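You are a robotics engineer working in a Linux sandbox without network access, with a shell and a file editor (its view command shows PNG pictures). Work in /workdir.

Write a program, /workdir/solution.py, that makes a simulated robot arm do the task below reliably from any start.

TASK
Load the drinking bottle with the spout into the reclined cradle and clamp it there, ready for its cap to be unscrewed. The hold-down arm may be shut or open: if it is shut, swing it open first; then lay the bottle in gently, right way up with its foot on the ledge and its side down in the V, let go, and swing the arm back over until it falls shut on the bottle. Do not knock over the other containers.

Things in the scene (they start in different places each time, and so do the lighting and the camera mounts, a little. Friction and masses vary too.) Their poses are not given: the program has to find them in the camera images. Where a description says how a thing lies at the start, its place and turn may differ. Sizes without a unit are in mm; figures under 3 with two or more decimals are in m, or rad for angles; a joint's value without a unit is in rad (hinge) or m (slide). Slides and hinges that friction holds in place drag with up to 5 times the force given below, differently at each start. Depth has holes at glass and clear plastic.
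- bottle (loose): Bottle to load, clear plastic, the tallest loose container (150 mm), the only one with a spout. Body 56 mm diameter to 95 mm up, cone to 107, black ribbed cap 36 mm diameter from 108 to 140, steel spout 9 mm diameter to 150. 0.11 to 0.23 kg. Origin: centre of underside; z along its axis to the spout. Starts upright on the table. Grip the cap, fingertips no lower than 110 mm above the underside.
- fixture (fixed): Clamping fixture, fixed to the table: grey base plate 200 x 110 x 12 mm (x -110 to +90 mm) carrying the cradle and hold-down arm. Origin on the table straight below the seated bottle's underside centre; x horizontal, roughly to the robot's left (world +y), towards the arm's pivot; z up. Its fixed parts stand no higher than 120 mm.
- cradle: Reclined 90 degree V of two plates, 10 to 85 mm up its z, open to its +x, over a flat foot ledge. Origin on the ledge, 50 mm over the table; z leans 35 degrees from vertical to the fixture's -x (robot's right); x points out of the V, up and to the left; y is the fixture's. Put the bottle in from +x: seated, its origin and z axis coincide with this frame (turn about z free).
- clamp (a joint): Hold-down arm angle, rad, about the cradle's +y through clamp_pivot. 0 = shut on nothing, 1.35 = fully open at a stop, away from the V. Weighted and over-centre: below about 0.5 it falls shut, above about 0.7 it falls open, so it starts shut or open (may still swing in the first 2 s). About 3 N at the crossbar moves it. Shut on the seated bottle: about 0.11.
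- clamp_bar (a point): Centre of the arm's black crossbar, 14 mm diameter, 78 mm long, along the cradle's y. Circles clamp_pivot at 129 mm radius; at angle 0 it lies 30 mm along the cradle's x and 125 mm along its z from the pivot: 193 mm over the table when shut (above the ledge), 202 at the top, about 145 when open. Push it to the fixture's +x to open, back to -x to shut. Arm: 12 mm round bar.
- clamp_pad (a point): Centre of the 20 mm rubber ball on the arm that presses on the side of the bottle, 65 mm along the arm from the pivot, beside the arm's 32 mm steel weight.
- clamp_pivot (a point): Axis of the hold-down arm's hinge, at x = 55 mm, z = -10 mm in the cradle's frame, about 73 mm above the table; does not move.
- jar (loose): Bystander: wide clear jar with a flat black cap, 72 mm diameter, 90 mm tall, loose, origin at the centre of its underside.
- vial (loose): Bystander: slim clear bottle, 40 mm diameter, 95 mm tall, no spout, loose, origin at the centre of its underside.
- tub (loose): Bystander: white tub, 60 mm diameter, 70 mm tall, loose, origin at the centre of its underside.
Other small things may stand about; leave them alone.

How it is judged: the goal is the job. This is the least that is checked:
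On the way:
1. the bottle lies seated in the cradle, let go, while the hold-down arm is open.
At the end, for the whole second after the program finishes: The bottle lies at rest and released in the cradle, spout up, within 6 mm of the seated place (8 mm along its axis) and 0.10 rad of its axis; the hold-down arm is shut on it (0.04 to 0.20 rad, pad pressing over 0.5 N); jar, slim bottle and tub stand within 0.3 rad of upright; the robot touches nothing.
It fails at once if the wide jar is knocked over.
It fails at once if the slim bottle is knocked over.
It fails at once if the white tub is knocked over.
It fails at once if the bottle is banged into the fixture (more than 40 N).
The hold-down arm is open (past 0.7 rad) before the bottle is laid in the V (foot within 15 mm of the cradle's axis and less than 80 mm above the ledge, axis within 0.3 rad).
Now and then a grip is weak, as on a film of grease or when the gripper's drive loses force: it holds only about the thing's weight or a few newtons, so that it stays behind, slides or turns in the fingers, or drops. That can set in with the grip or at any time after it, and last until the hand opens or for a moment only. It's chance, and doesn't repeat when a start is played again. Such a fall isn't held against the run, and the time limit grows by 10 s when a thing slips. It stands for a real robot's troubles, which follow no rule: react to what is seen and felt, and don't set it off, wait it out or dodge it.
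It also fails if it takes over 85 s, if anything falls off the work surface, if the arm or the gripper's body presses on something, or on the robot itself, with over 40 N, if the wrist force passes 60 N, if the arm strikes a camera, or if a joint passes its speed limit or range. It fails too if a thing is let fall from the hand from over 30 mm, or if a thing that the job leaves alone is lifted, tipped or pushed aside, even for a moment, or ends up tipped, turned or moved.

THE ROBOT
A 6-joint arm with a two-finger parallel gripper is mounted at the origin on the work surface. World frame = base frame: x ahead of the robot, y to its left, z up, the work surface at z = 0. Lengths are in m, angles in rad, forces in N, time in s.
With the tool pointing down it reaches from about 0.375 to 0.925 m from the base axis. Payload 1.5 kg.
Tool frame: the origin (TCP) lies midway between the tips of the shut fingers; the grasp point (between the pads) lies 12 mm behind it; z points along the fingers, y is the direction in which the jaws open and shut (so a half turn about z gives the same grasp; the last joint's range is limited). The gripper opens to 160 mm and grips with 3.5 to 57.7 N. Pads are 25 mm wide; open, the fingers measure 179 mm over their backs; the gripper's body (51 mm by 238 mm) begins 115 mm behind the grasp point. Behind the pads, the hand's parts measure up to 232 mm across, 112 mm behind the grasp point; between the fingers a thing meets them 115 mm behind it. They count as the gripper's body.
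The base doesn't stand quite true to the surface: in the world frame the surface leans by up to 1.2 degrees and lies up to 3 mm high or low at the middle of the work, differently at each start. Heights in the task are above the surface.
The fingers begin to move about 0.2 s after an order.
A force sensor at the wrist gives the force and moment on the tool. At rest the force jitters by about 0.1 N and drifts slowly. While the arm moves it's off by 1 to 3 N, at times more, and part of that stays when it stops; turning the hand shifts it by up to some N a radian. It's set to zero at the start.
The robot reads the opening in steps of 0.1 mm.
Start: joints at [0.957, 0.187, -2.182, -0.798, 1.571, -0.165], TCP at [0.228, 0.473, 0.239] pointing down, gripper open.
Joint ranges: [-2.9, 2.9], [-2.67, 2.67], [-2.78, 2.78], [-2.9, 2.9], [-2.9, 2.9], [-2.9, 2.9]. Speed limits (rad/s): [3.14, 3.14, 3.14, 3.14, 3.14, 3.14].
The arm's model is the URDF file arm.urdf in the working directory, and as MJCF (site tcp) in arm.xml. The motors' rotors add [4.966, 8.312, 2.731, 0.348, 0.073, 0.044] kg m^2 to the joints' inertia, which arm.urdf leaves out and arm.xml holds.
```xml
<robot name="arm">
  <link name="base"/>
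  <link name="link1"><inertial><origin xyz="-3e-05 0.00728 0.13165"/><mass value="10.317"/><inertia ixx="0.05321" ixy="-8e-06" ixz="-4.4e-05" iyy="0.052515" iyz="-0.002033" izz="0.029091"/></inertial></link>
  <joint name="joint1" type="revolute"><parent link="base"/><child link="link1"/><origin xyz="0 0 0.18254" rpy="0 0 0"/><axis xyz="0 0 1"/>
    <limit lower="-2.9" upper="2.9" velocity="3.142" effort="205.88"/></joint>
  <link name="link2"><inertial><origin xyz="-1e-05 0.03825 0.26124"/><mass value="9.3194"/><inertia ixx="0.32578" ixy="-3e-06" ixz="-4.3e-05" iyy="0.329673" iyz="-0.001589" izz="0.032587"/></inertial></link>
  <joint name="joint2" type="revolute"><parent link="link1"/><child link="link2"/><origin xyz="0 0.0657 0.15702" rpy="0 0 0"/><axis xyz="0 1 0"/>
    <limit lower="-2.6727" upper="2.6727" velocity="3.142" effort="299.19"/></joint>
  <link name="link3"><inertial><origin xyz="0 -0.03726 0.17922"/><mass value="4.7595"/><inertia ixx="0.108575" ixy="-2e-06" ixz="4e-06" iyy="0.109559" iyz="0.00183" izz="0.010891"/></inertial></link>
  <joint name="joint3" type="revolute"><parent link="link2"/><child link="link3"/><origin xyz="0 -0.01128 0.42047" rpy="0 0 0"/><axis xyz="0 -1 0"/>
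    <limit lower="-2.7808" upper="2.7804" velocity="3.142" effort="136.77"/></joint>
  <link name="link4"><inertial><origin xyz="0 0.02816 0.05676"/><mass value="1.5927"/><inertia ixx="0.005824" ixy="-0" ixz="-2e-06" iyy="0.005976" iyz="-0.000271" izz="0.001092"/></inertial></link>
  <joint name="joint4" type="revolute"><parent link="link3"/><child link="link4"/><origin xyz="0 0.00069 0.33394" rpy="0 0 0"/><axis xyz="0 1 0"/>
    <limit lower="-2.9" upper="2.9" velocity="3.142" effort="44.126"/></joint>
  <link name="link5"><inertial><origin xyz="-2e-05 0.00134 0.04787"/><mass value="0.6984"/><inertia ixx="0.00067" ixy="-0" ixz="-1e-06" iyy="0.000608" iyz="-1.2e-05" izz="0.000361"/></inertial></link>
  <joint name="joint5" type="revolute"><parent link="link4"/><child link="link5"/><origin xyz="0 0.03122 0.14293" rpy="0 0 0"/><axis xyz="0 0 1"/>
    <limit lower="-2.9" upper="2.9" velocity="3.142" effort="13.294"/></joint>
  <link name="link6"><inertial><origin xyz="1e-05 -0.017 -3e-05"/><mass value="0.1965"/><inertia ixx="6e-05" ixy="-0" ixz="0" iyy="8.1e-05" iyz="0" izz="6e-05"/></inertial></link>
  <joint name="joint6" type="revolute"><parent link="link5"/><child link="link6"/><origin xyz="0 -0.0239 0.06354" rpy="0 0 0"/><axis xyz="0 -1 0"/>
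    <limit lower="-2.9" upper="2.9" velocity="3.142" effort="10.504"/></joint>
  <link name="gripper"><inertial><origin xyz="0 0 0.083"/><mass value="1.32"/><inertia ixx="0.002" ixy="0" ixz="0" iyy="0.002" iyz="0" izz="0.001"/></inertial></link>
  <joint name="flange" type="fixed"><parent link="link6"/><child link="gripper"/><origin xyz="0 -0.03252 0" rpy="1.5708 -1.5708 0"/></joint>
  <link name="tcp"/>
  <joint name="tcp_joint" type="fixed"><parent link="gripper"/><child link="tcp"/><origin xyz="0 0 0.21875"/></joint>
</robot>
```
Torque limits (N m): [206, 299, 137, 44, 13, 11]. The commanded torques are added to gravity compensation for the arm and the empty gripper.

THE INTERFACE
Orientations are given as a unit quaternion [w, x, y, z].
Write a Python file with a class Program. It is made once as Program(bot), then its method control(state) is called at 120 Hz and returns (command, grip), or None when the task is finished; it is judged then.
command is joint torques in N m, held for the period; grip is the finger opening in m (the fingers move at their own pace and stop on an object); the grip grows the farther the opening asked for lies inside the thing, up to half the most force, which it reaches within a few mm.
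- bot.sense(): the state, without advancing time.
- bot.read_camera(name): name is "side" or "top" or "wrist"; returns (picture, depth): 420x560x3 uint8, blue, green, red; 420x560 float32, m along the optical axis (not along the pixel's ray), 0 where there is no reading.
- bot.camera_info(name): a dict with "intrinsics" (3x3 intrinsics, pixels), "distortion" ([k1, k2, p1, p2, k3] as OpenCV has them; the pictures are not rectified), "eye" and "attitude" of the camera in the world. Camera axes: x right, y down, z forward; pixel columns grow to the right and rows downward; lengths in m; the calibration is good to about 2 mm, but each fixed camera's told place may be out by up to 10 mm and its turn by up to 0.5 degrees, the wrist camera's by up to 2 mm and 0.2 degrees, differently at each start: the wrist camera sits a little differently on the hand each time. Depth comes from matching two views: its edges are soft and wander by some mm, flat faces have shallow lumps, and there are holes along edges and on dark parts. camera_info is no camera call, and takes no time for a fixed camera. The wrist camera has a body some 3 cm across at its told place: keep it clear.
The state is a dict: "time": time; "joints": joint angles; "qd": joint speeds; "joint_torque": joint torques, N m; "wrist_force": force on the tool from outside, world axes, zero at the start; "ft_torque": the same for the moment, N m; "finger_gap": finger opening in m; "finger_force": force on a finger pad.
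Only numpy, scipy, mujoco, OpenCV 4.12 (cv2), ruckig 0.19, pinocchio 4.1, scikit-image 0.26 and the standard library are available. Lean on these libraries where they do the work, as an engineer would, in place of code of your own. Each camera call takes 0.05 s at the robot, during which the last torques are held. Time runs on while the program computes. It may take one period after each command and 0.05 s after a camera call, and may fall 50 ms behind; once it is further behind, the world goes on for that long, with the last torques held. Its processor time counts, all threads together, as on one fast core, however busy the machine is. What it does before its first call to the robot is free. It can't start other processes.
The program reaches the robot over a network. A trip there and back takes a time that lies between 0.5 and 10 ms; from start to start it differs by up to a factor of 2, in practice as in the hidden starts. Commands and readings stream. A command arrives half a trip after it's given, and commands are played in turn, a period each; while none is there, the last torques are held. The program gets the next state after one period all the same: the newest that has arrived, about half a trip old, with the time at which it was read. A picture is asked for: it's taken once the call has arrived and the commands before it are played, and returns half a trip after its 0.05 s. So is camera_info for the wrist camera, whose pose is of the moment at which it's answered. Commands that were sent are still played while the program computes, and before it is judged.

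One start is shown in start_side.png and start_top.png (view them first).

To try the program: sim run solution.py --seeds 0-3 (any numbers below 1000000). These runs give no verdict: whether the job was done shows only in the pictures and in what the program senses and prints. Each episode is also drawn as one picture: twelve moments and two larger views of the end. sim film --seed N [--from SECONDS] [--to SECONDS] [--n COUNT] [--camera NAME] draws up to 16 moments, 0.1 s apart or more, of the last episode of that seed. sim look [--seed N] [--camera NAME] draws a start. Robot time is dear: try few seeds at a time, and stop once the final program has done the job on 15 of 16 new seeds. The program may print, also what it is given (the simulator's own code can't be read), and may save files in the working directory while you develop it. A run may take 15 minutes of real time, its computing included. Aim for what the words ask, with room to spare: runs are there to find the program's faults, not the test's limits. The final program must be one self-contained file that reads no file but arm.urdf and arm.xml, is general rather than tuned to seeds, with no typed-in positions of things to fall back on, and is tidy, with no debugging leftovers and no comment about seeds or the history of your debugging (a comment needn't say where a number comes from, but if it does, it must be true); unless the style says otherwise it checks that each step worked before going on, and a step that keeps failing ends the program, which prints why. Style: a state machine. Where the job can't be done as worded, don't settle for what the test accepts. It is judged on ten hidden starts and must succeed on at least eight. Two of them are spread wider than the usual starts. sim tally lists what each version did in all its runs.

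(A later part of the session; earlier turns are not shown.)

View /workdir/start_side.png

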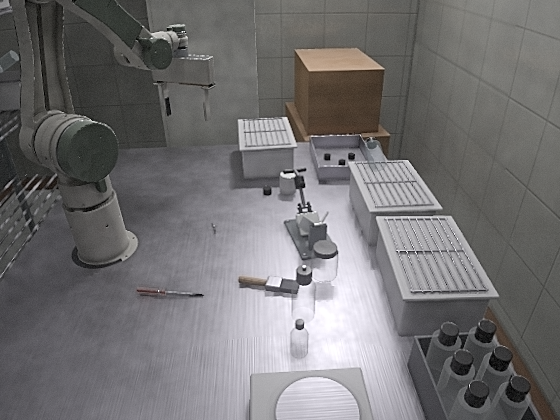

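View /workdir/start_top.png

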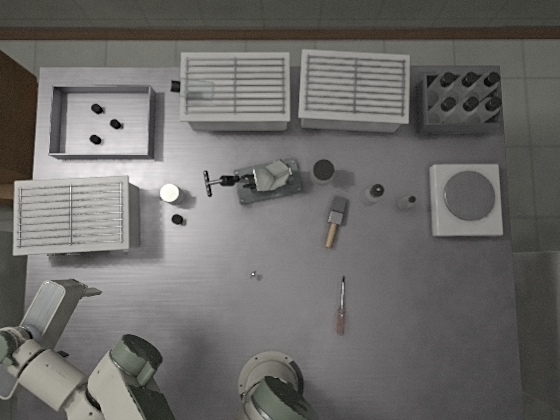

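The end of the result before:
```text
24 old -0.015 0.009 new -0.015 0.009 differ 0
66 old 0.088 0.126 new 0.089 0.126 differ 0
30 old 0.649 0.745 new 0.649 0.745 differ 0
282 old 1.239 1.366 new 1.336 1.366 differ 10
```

```bash
cd /workdir; for s in 111 200-203 204-207; do sim run solution.py --seeds $s | grep -v drawn; done
```

```text
seed 111: ran (26.27 s, 0.28 s of it while the program computed)
  peaks (forces smoothed over 0.04 s; joint_speed as a share of its limit): {'wrist_N': 7.4, 'joint_speed': 0.42}
  printed:
    [  2.6 s] fixture found, hold-down arm at 1.35 rad
    [ 17.5 s] cap 0.7 mm and axis 0.032 rad from the seat
    [ 24.8 s] hold-down arm at 0.103 rad
    [ 25.0 s] cap 1.0 mm and axis 0.014 rad from the seat
    [ 25.0 s] done: the bottle is seated and clamped
1 run
seed 200: ran (33.8 s, 0.33 s of it while the program computed)
  peaks (forces smoothed over 0.04 s; joint_speed as a share of its limit): {'wrist_N': 7.27, 'joint_speed': 0.42}
  printed:
    [  2.7 s] fixture found, hold-down arm at 0.60 rad
    [ 24.9 s] cap 0.8 mm and axis 0.025 rad from the seat
    [ 32.4 s] hold-down arm at 0.106 rad
    [ 32.5 s] cap 0.8 mm and axis 0.012 rad from the seat
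    [ 32.5 s] done: the bottle is seated and clamped
seed 201: ran (33.56 s, 0.33 s of it while the program computed)
  peaks (forces smoothed over 0.04 s; joint_speed as a share of its limit): {'wrist_N': 5.96, 'joint_speed': 0.42}
  printed:
    [  2.1 s] fixture found, hold-down arm at -0.01 rad
    [ 24.8 s] cap 1.1 mm and axis 0.031 rad from the seat
    [ 32.1 s] hold-down arm at 0.097 rad
    [ 32.2 s] cap 1.0 mm and axis 0.032 rad from the seat
    [ 32.2 s] done: the bottle is seated and clamped
seed 202: ran (33.18 s, 0.31 s of it while the program computed)
  peaks (forces smoothed over 0.04 s; joint_speed as a share of its limit): {'wrist_N': 7.85, 'joint_speed': 0.45}
  printed:
    [  3.0 s] fixture found, hold-down arm at 0.60 rad
    [ 24.3 s] cap 0.9 mm and axis 0.024 rad from the seat
    [ 31.8 s] hold-down arm at 0.103 rad
    [ 31.9 s] cap 1.0 mm and axis 0.027 rad from the seat
    [ 31.9 s] done: the bottle is seated and clamped
seed 203: ran (34.13 s, 0.28 s of it while the program computed)
  peaks (forces smoothed over 0.04 s; joint_speed as a share of its limit): {'wrist_N': 6.39, 'joint_speed': 0.38}
  printed:
    [  2.2 s] fixture found, hold-down arm at -0.01 rad
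    [ 25.4 s] cap 1.1 mm and axis 0.028 rad from the seat
    [ 32.7 s] hold-down arm at 0.105 rad
    [ 32.8 s] cap 1.2 mm and axis 0.025 rad from the seat
    [ 32.8 s] done: the bottle is seated and clamped
4 run
seed 204: ran (34.24 s, 0.34 s of it while the program computed)
  peaks (forces smoothed over 0.04 s; joint_speed as a share of its limit): {'wrist_N': 5.09, 'joint_speed': 0.4}
  printed:
    [  2.0 s] fixture found, hold-down arm at -0.02 rad
    [ 25.5 s] cap 1.2 mm and axis 0.035 rad from the seat
    [ 32.8 s] hold-down arm at 0.104 rad
    [ 32.9 s] cap 1.2 mm and axis 0.025 rad from the seat
    [ 32.9 s] done: the bottle is seated and clamped
seed 205: ran (33.61 s, 0.34 s of it while the program computed)
  peaks (forces smoothed over 0.04 s; joint_speed as a share of its limit): {'wrist_N': 5.21, 'joint_speed': 0.4}
  printed:
    [  2.0 s] fixture found, hold-down arm at -0.01 rad
    [ 24.8 s] cap 1.0 mm and axis 0.030 rad from the seat
    [ 32.2 s] hold-down arm at 0.098 rad
    [ 32.3 s] cap 1.3 mm and axis 0.012 rad from the seat
    [ 32.3 s] done: the bottle is seated and clamped
seed 206: ran (32.92 s, 0.3 s of it while the program computed)
  peaks (forces smoothed over 0.04 s; joint_speed as a share of its limit): {'wrist_N': 6.21, 'joint_speed': 0.42}
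  printed:
    [  3.1 s] fixture found, hold-down arm at 0.56 rad
    [ 24.1 s] cap 0.2 mm and axis 0.032 rad from the seat
    [ 31.5 s] hold-down arm at 0.110 rad
    [ 31.6 s] cap 0.3 mm and axis 0.032 rad from the seat
    [ 31.6 s] done: the bottle is seated and clamped
seed 207: ran (33.52 s, 0.33 s of it while the program computed)
  peaks (forces smoothed over 0.04 s; joint_speed as a share of its limit): {'wrist_N': 5.57, 'joint_speed': 0.38}
  printed:
    [  2.0 s] fixture found, hold-down arm at -0.01 rad
    [ 24.8 s] cap 1.5 mm and axis 0.023 rad from the seat
    [ 32.1 s] hold-down arm at 0.100 rad
    [ 32.2 s] cap 1.4 mm and axis 0.017 rad from the seat
    [ 32.2 s] done: the bottle is seated and clamped
4 run
```

```bash
cd /workdir; for s in 208-211 212-215; do sim run solution.py --seeds $s | grep -v drawn; done; python3 - <<'E'
import cv2,glob,numpy as np
for k,n in ((200,'m.png'),(208,'m2.png')):
    ims=[]
    for s in range(k,k+8):
        f=cv2.imread(glob.glob(f'pics/film_*_{s}.png')[0])
        ab=np.vstack([cv2.resize(t[70:215,100:245],(225,225),interpolation=cv2.INTER_CUBIC) for t in (f[:225,:300],f[450:675,900:])])
        im=np.hstack([ab,f[675:,100:500],f[675:,700:1100]]); cv2.putText(im,str(s),(230,25),0,.8,(0,255,255),2); ims.append(im)
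    cv2.imwrite(n,np.vstack([np.hstack(ims[i:i+2]) for i in range(0,8,2)]))
E
sim tally
```

View /workdir/m.png

View /workdir/m2.png

```text
seed 208: ran (34.09 s, 0.35 s of it while the program computed)
  peaks (forces smoothed over 0.04 s; joint_speed as a share of its limit): {'wrist_N': 5.45, 'joint_speed': 0.38}
  printed:
    [  2.0 s] fixture found, hold-down arm at -0.00 rad
    [ 25.4 s] cap 0.5 mm and axis 0.028 rad from the seat
    [ 32.7 s] hold-down arm at 0.110 rad
    [ 32.8 s] cap 0.3 mm and axis 0.009 rad from the seat
    [ 32.8 s] done: the bottle is seated and clamped
seed 209: ran (33.9 s, 0.31 s of it while the program computed)
  peaks (forces smoothed over 0.04 s; joint_speed as a share of its limit): {'wrist_N': 5.37, 'joint_speed': 0.36}
  printed:
    [  2.2 s] fixture found, hold-down arm at -0.01 rad
    [ 25.0 s] cap 0.6 mm and axis 0.028 rad from the seat
    [ 32.5 s] hold-down arm at 0.100 rad
    [ 32.6 s] cap 0.6 mm and axis 0.006 rad from the seat
    [ 32.6 s] done: the bottle is seated and clamped
seed 210: ran (33.31 s, 0.32 s of it while the program computed)
  peaks (forces smoothed over 0.04 s; joint_speed as a share of its limit): {'wrist_N': 5.82, 'joint_speed': 0.4}
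  printed:
    [  3.3 s] fixture found, hold-down arm at 0.52 rad
    [ 24.5 s] cap 0.4 mm and axis 0.024 rad from the seat
    [ 31.9 s] hold-down arm at 0.118 rad
    [ 32.0 s] cap 0.5 mm and axis 0.028 rad from the seat
    [ 32.0 s] done: the bottle is seated and clamped
seed 211: ran (26.36 s, 0.31 s of it while the program computed)
  peaks (forces smoothed over 0.04 s; joint_speed as a share of its limit): {'wrist_N': 5.29, 'joint_speed': 0.38}
  printed:
    [  2.1 s] fixture found, hold-down arm at 1.35 rad
    [ 17.6 s] cap 1.2 mm and axis 0.022 rad from the seat
    [ 24.9 s] hold-down arm at 0.119 rad
    [ 25.1 s] cap 1.6 mm and axis 0.025 rad from the seat
    [ 25.1 s] done: the bottle is seated and clamped
4 run
seed 212: ran (26.22 s, 0.37 s of it while the program computed)
  peaks (forces smoothed over 0.04 s; joint_speed as a share of its limit): {'wrist_N': 7.77, 'joint_speed': 0.46}
  printed:
    [  2.2 s] fixture found, hold-down arm at 1.35 rad
    [ 17.3 s] cap 0.5 mm and axis 0.027 rad from the seat
    [ 24.8 s] hold-down arm at 0.111 rad
    [ 24.9 s] cap 0.2 mm and axis 0.022 rad from the seat
    [ 24.9 s] done: the bottle is seated and clamped
seed 213: ran (33.18 s, 0.31 s of it while the program computed)
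  peaks (forces smoothed over 0.04 s; joint_speed as a share of its limit): {'wrist_N': 5.7, 'joint_speed': 0.41}
  printed:
    [  2.2 s] fixture found, hold-down arm at 0.00 rad
    [ 24.4 s] cap 1.2 mm and axis 0.028 rad from the seat
    [ 31.8 s] hold-down arm at 0.116 rad
    [ 31.9 s] cap 1.0 mm and axis 0.032 rad from the seat
    [ 31.9 s] done: the bottle is seated and clamped
seed 214: ran (34.54 s, 0.32 s of it while the program computed)
  peaks (forces smoothed over 0.04 s; joint_speed as a share of its limit): {'wrist_N': 5.69, 'joint_speed': 0.41}
  printed:
    [  1.9 s] fixture found, hold-down arm at -0.00 rad
    [ 25.6 s] cap 0.3 mm and axis 0.029 rad from the seat
    [ 33.1 s] hold-down arm at 0.112 rad
    [ 33.2 s] cap 0.7 mm and axis 0.022 rad from the seat
    [ 33.2 s] done: the bottle is seated and clamped
seed 215: ran (34.33 s, 0.32 s of it while the program computed)
  peaks (forces smoothed over 0.04 s; joint_speed as a share of its limit): {'wrist_N': 9.7, 'joint_speed': 0.44}
  printed:
    [  2.3 s] fixture found, hold-down arm at -0.01 rad
    [ 25.5 s] cap 0.4 mm and axis 0.030 rad from the seat
    [ 32.9 s] hold-down arm at 0.110 rad
    [ 33.0 s] cap 0.5 mm and axis 0.011 rad from the seat
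    [ 33.0 s] done: the bottle is seated and clamped
4 run
versions 1-2: 2 runs
version 3, dev/run.py: 2 runs, on seeds 0-1; peak wrist force 5 N, highest fall 0 mm, largest shift of a thing to be left alone 0 mm
version 4, dev/run.py: 2 runs, on seeds 0-1; peak wrist force 11 N, highest fall 0 mm, largest shift of a thing to be left alone 0 mm
version 5, dev/run.py: 4 runs, on seeds 2-5; peak wrist force 6 N, highest fall 0 mm, largest shift of a thing to be left alone 0 mm
version 6, dev/rund.py: 2 runs, on seeds 2,6; peak wrist force 8 N, highest fall 110 mm, largest shift of a thing to be left alone 33 mm
version 7, dev/rund.py: 2 runs, on seeds 2,6; peak wrist force 8 N, highest fall 115 mm, largest shift of a thing to be left alone 48 mm
version 8, dev/rund.py: 2 runs, on seeds 3-4; peak wrist force 6 N, highest fall 28 mm, largest shift of a thing to be left alone 0 mm
version 9, dev/rund.py: 1 runs, on seeds 6; peak wrist force 8 N, highest fall 103 mm, largest shift of a thing to be left alone 130 mm
version 10, dev/run.py: 6 runs, on seeds 10-15; peak wrist force 7 N, highest fall 0 mm, largest shift of a thing to be left alone 0 mm
version 11, dev/runs.py: 1 runs, on seeds 1; peak wrist force 11 N, highest fall 0 mm, largest shift of a thing to be left alone 0 mm
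version 12, dev/runw.py: 1 runs, on seeds 1; peak wrist force 8 N, highest fall 0 mm, largest shift of a thing to be left alone 0 mm
version 13, solution.py: 16 runs, on seeds 100-115; peak wrist force 32 N, highest fall 0 mm, largest shift of a thing to be left alone 0 mm
version 14, solution.py as it stands: 17 runs, on seeds 111,200-215; peak wrist force 10 N, highest fall 0 mm, largest shift of a thing to be left alone 0 mm
```

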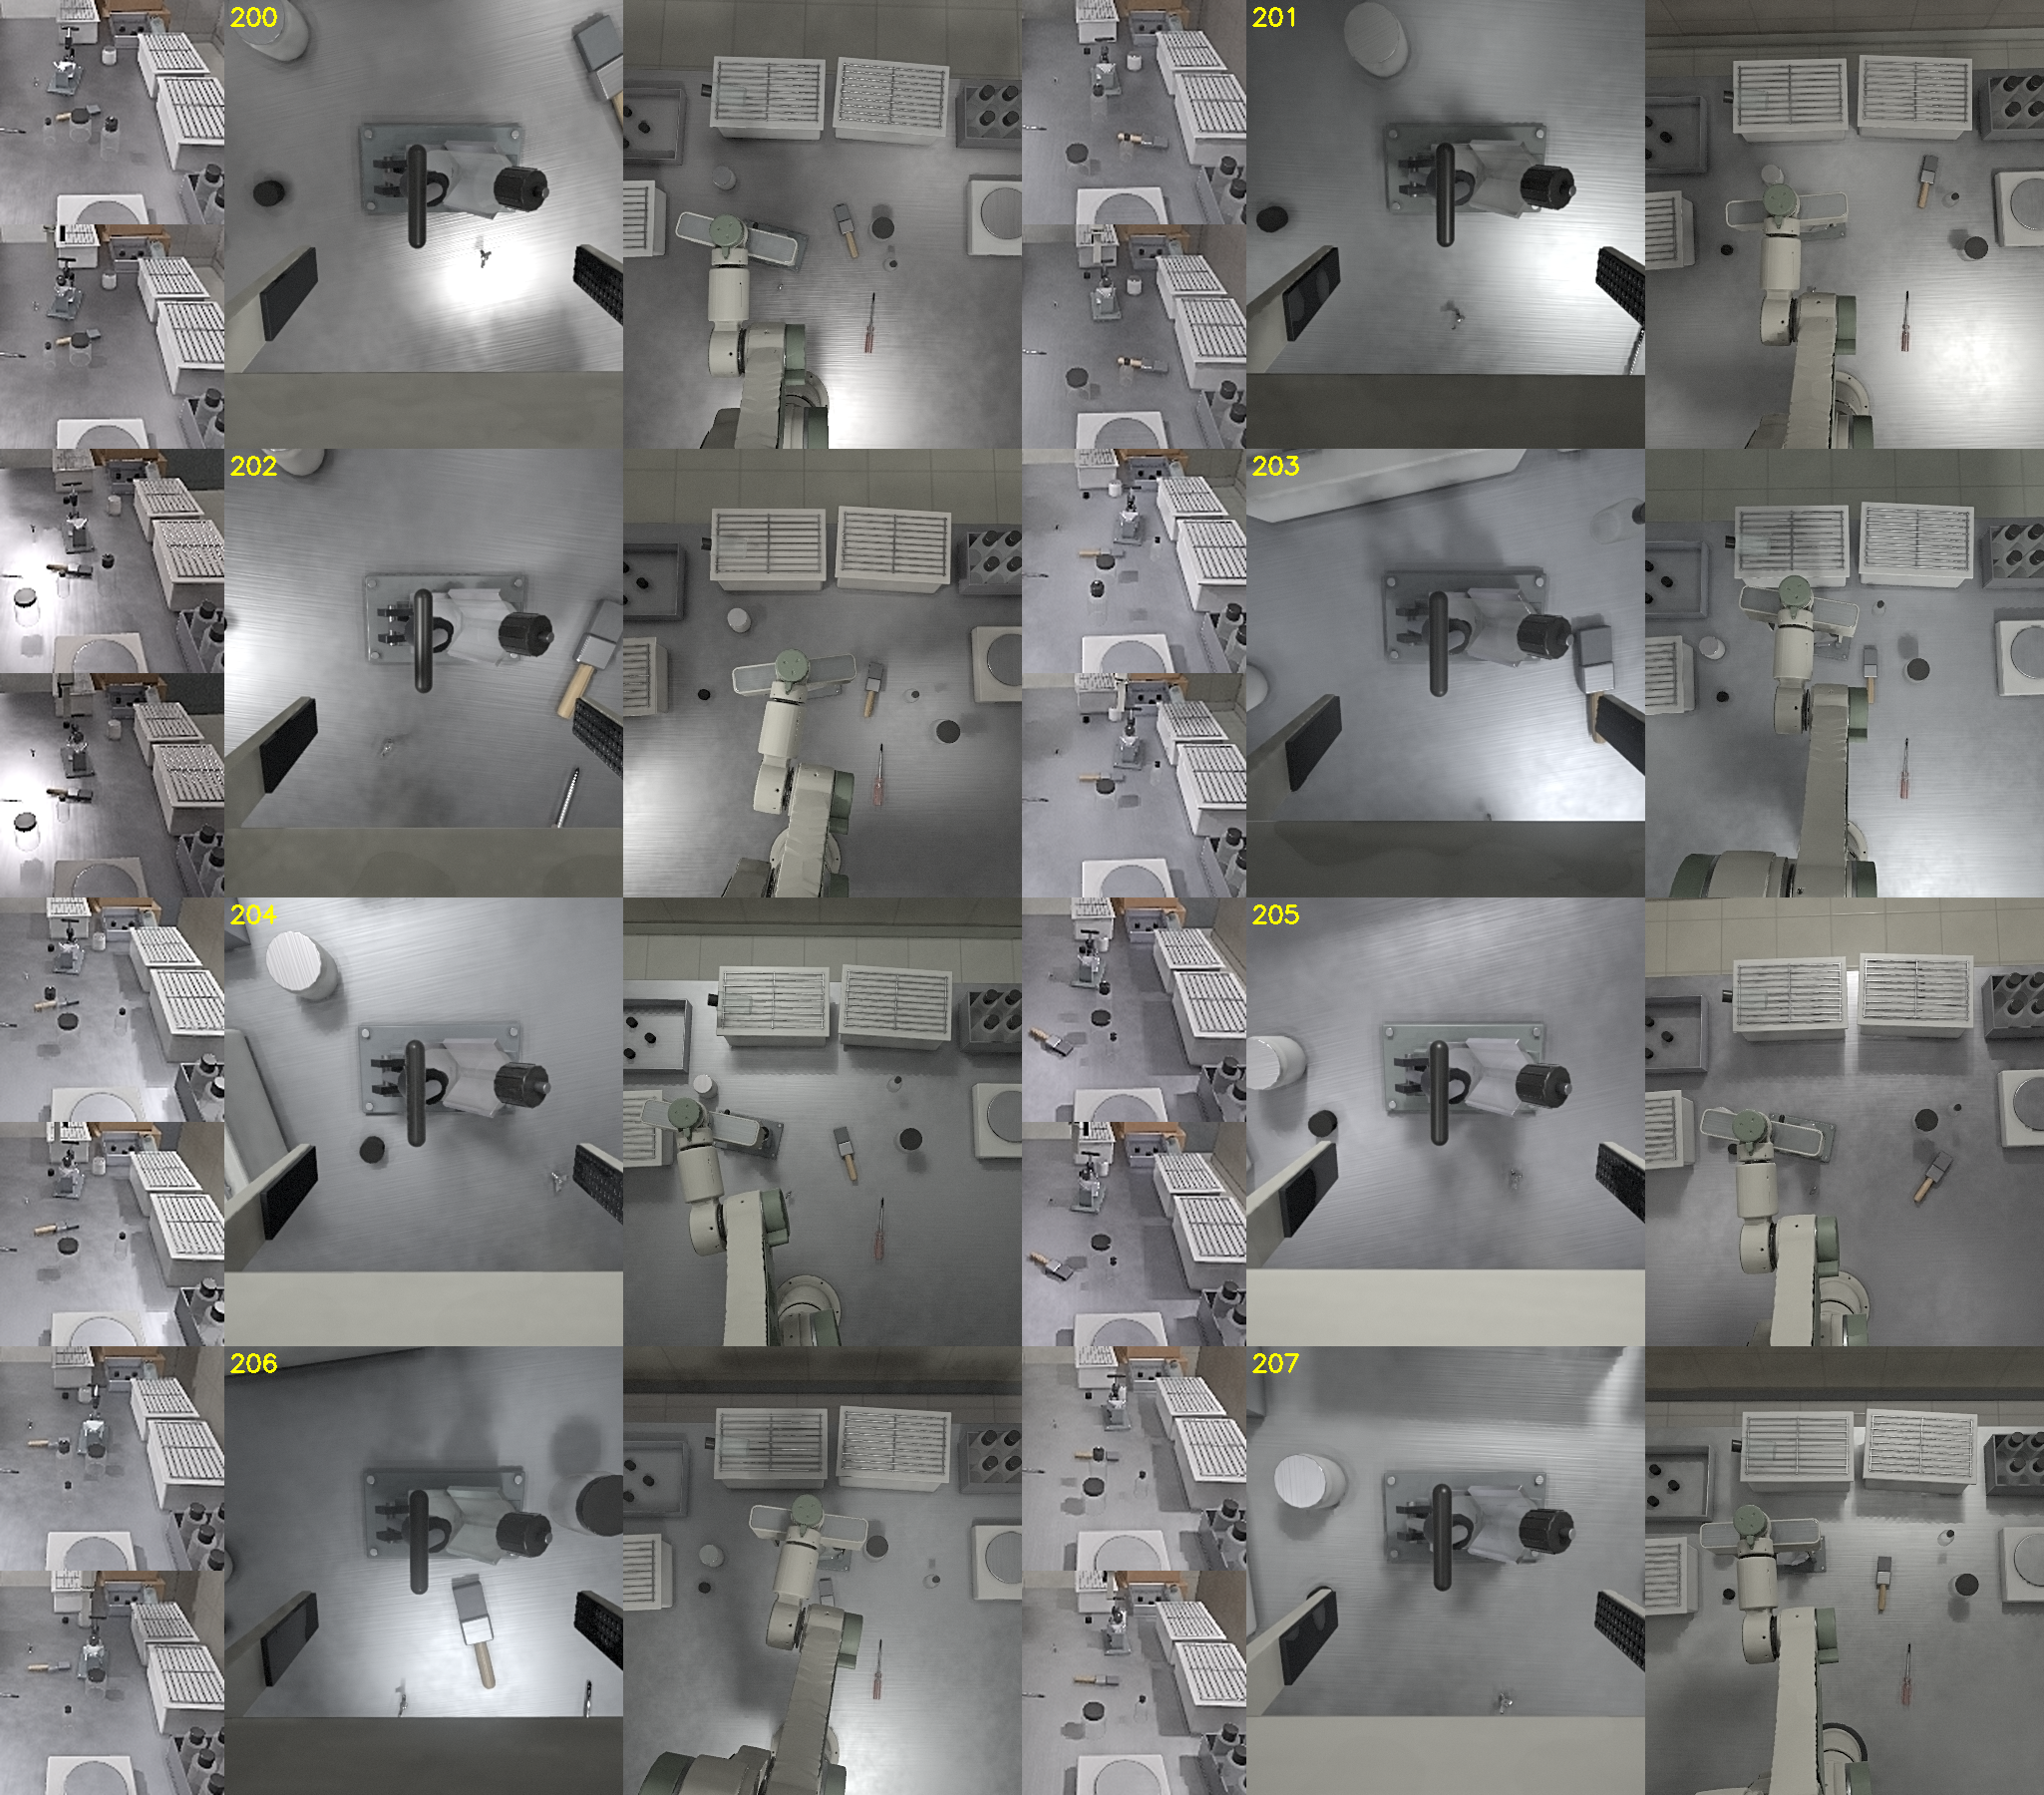

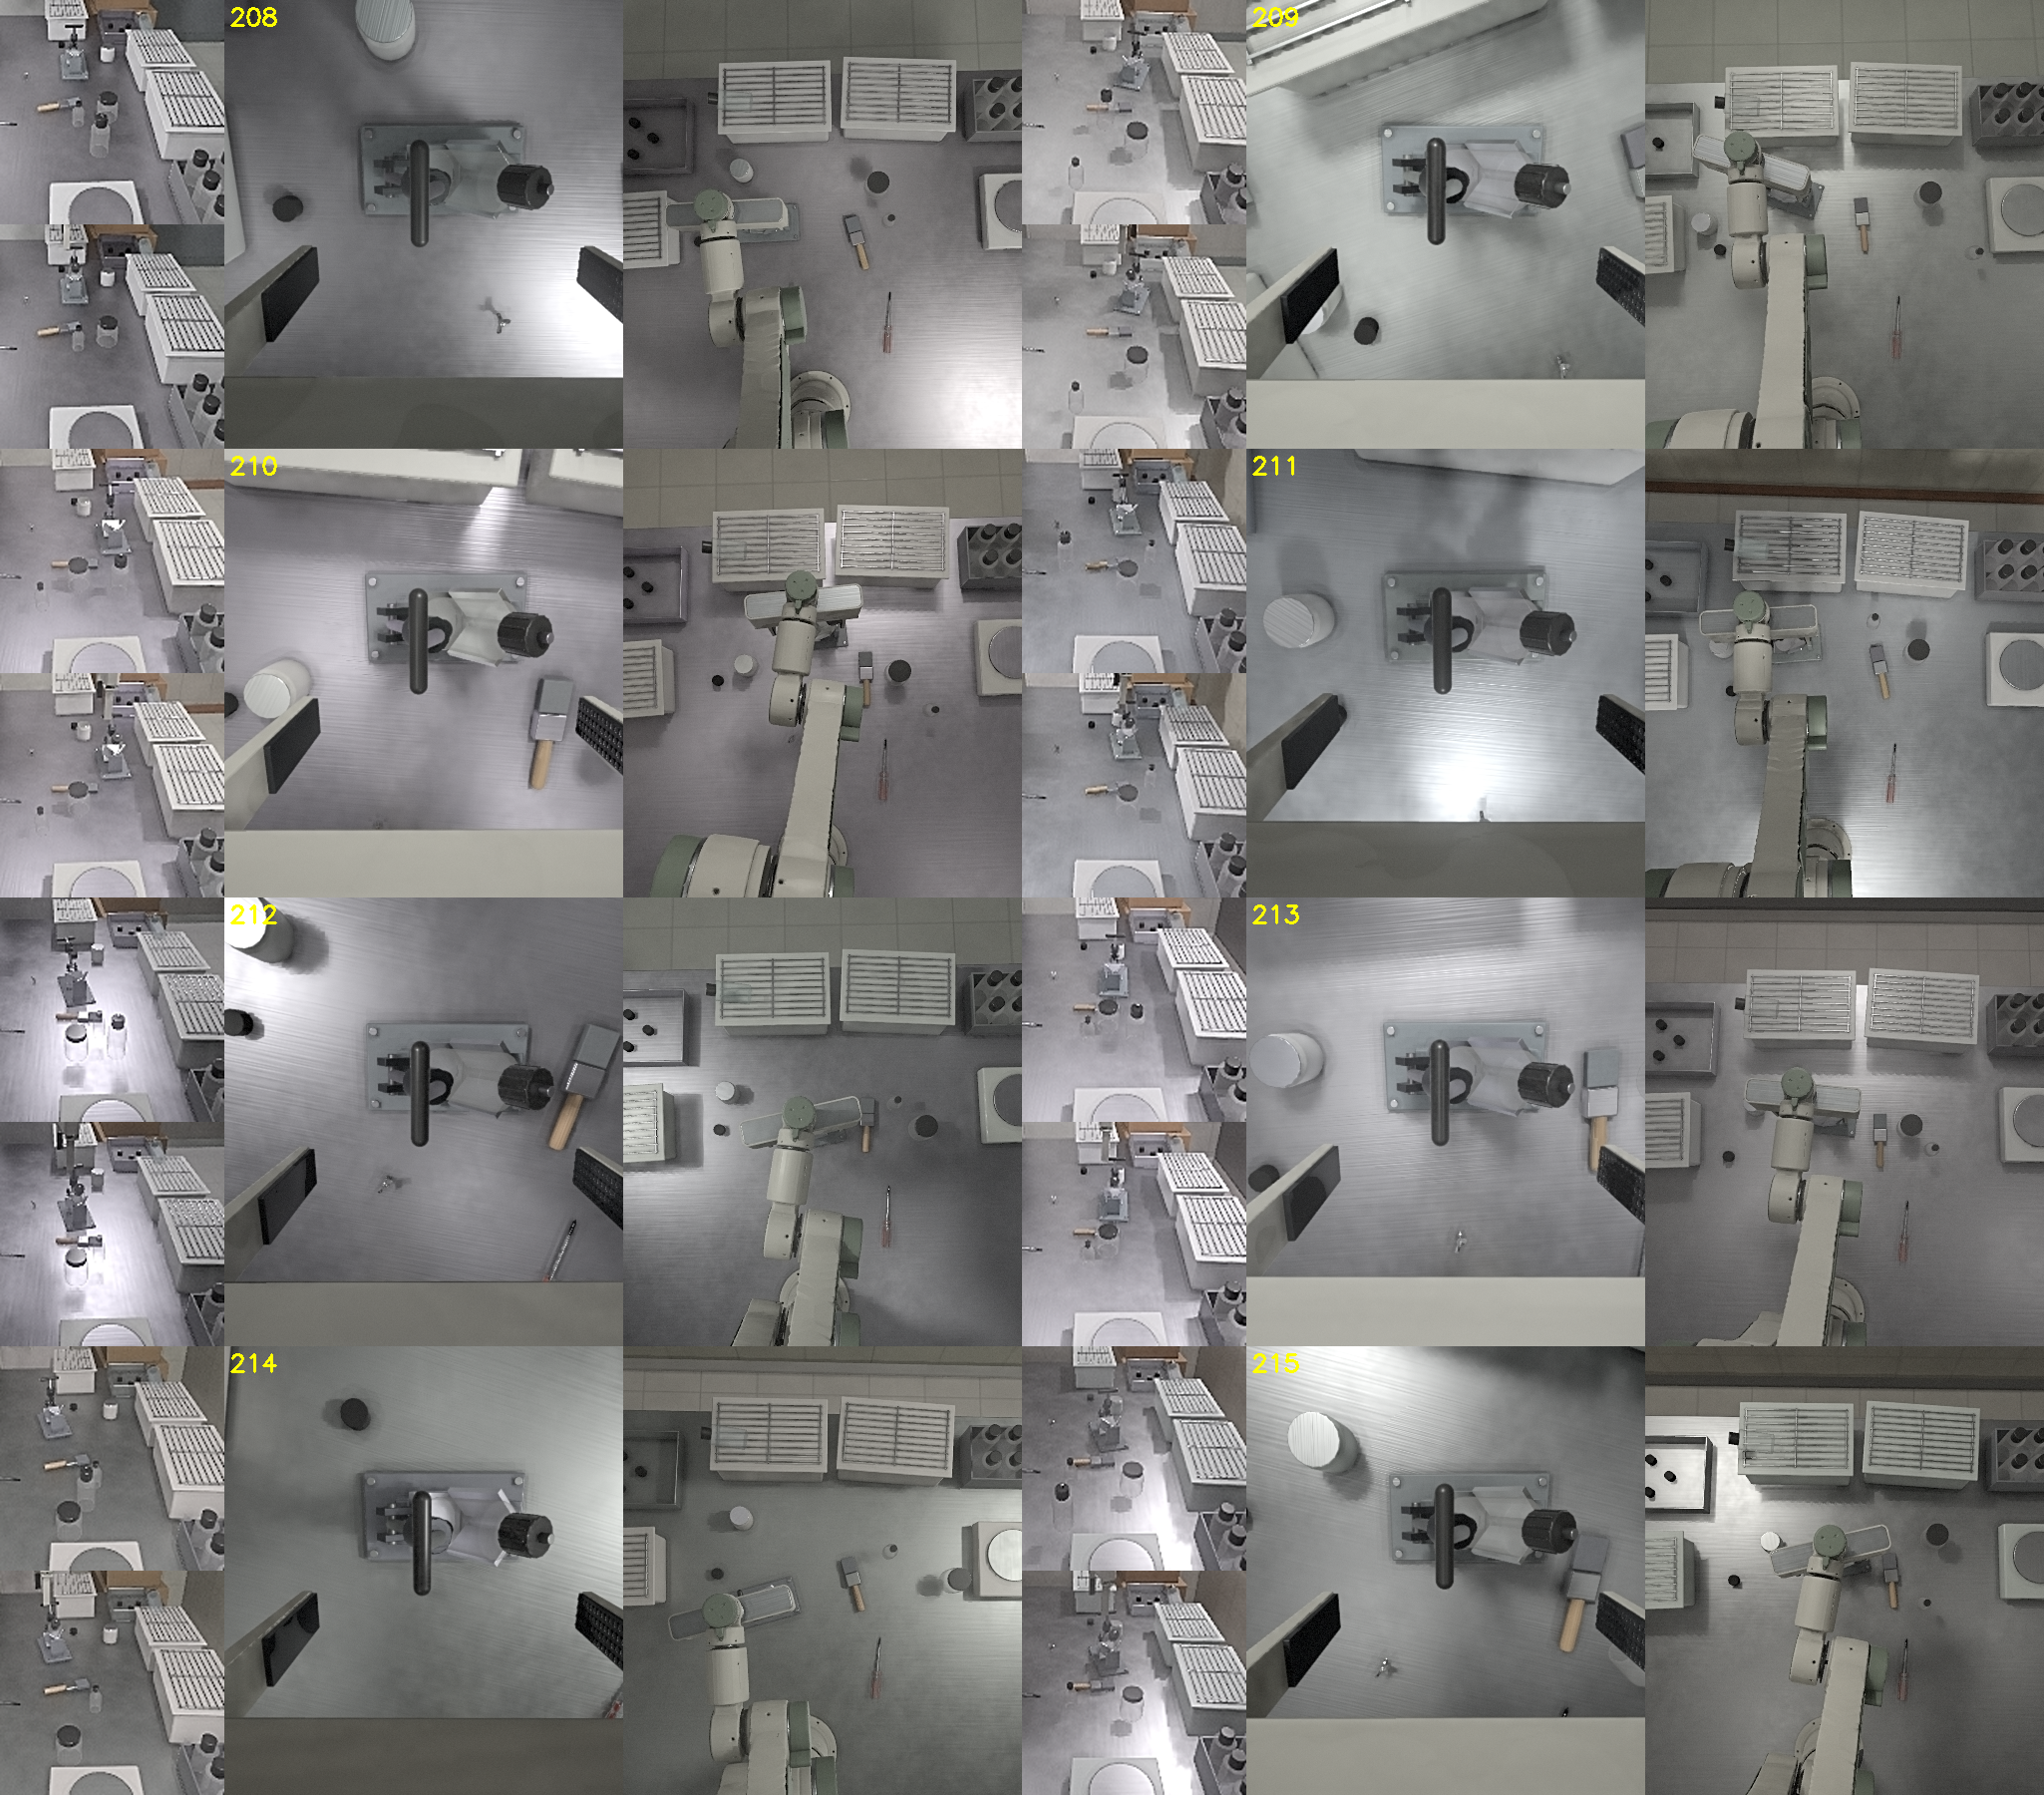

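```bash
cd /workdir; python3 - <<'E'
import cv2,pickle,numpy as np
sh=pickle.load(open('dev/r_5900.pkl','rb'))[0]; t=[s[1][0] for s in sh if s[0]=='top']
end=cv2.resize(cv2.imread('pics/film_17_6.png')[675:,600:],(560,420))
cv2.imwrite('dev/m.png',cv2.resize(np.hstack([i[130:350,150:430] for i in (t[0],t[-1],end)]),None,fx=2,fy=2,interpolation=cv2.INTER_CUBIC))
E
rm -rf m.png m2.png m3.png __pycache__; grep -n -i "seed\|pickle\|debug\|open(\"" solution.py; wc -l solution.py
```

View /workdir/dev/m.png

```text
1044 solution.py
```

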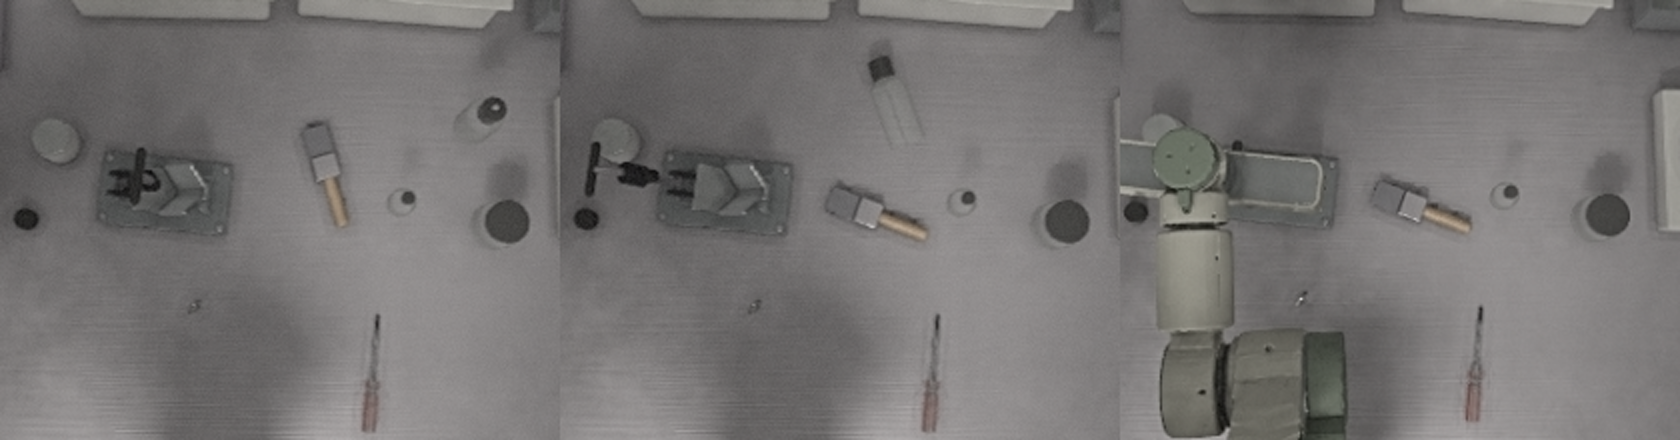

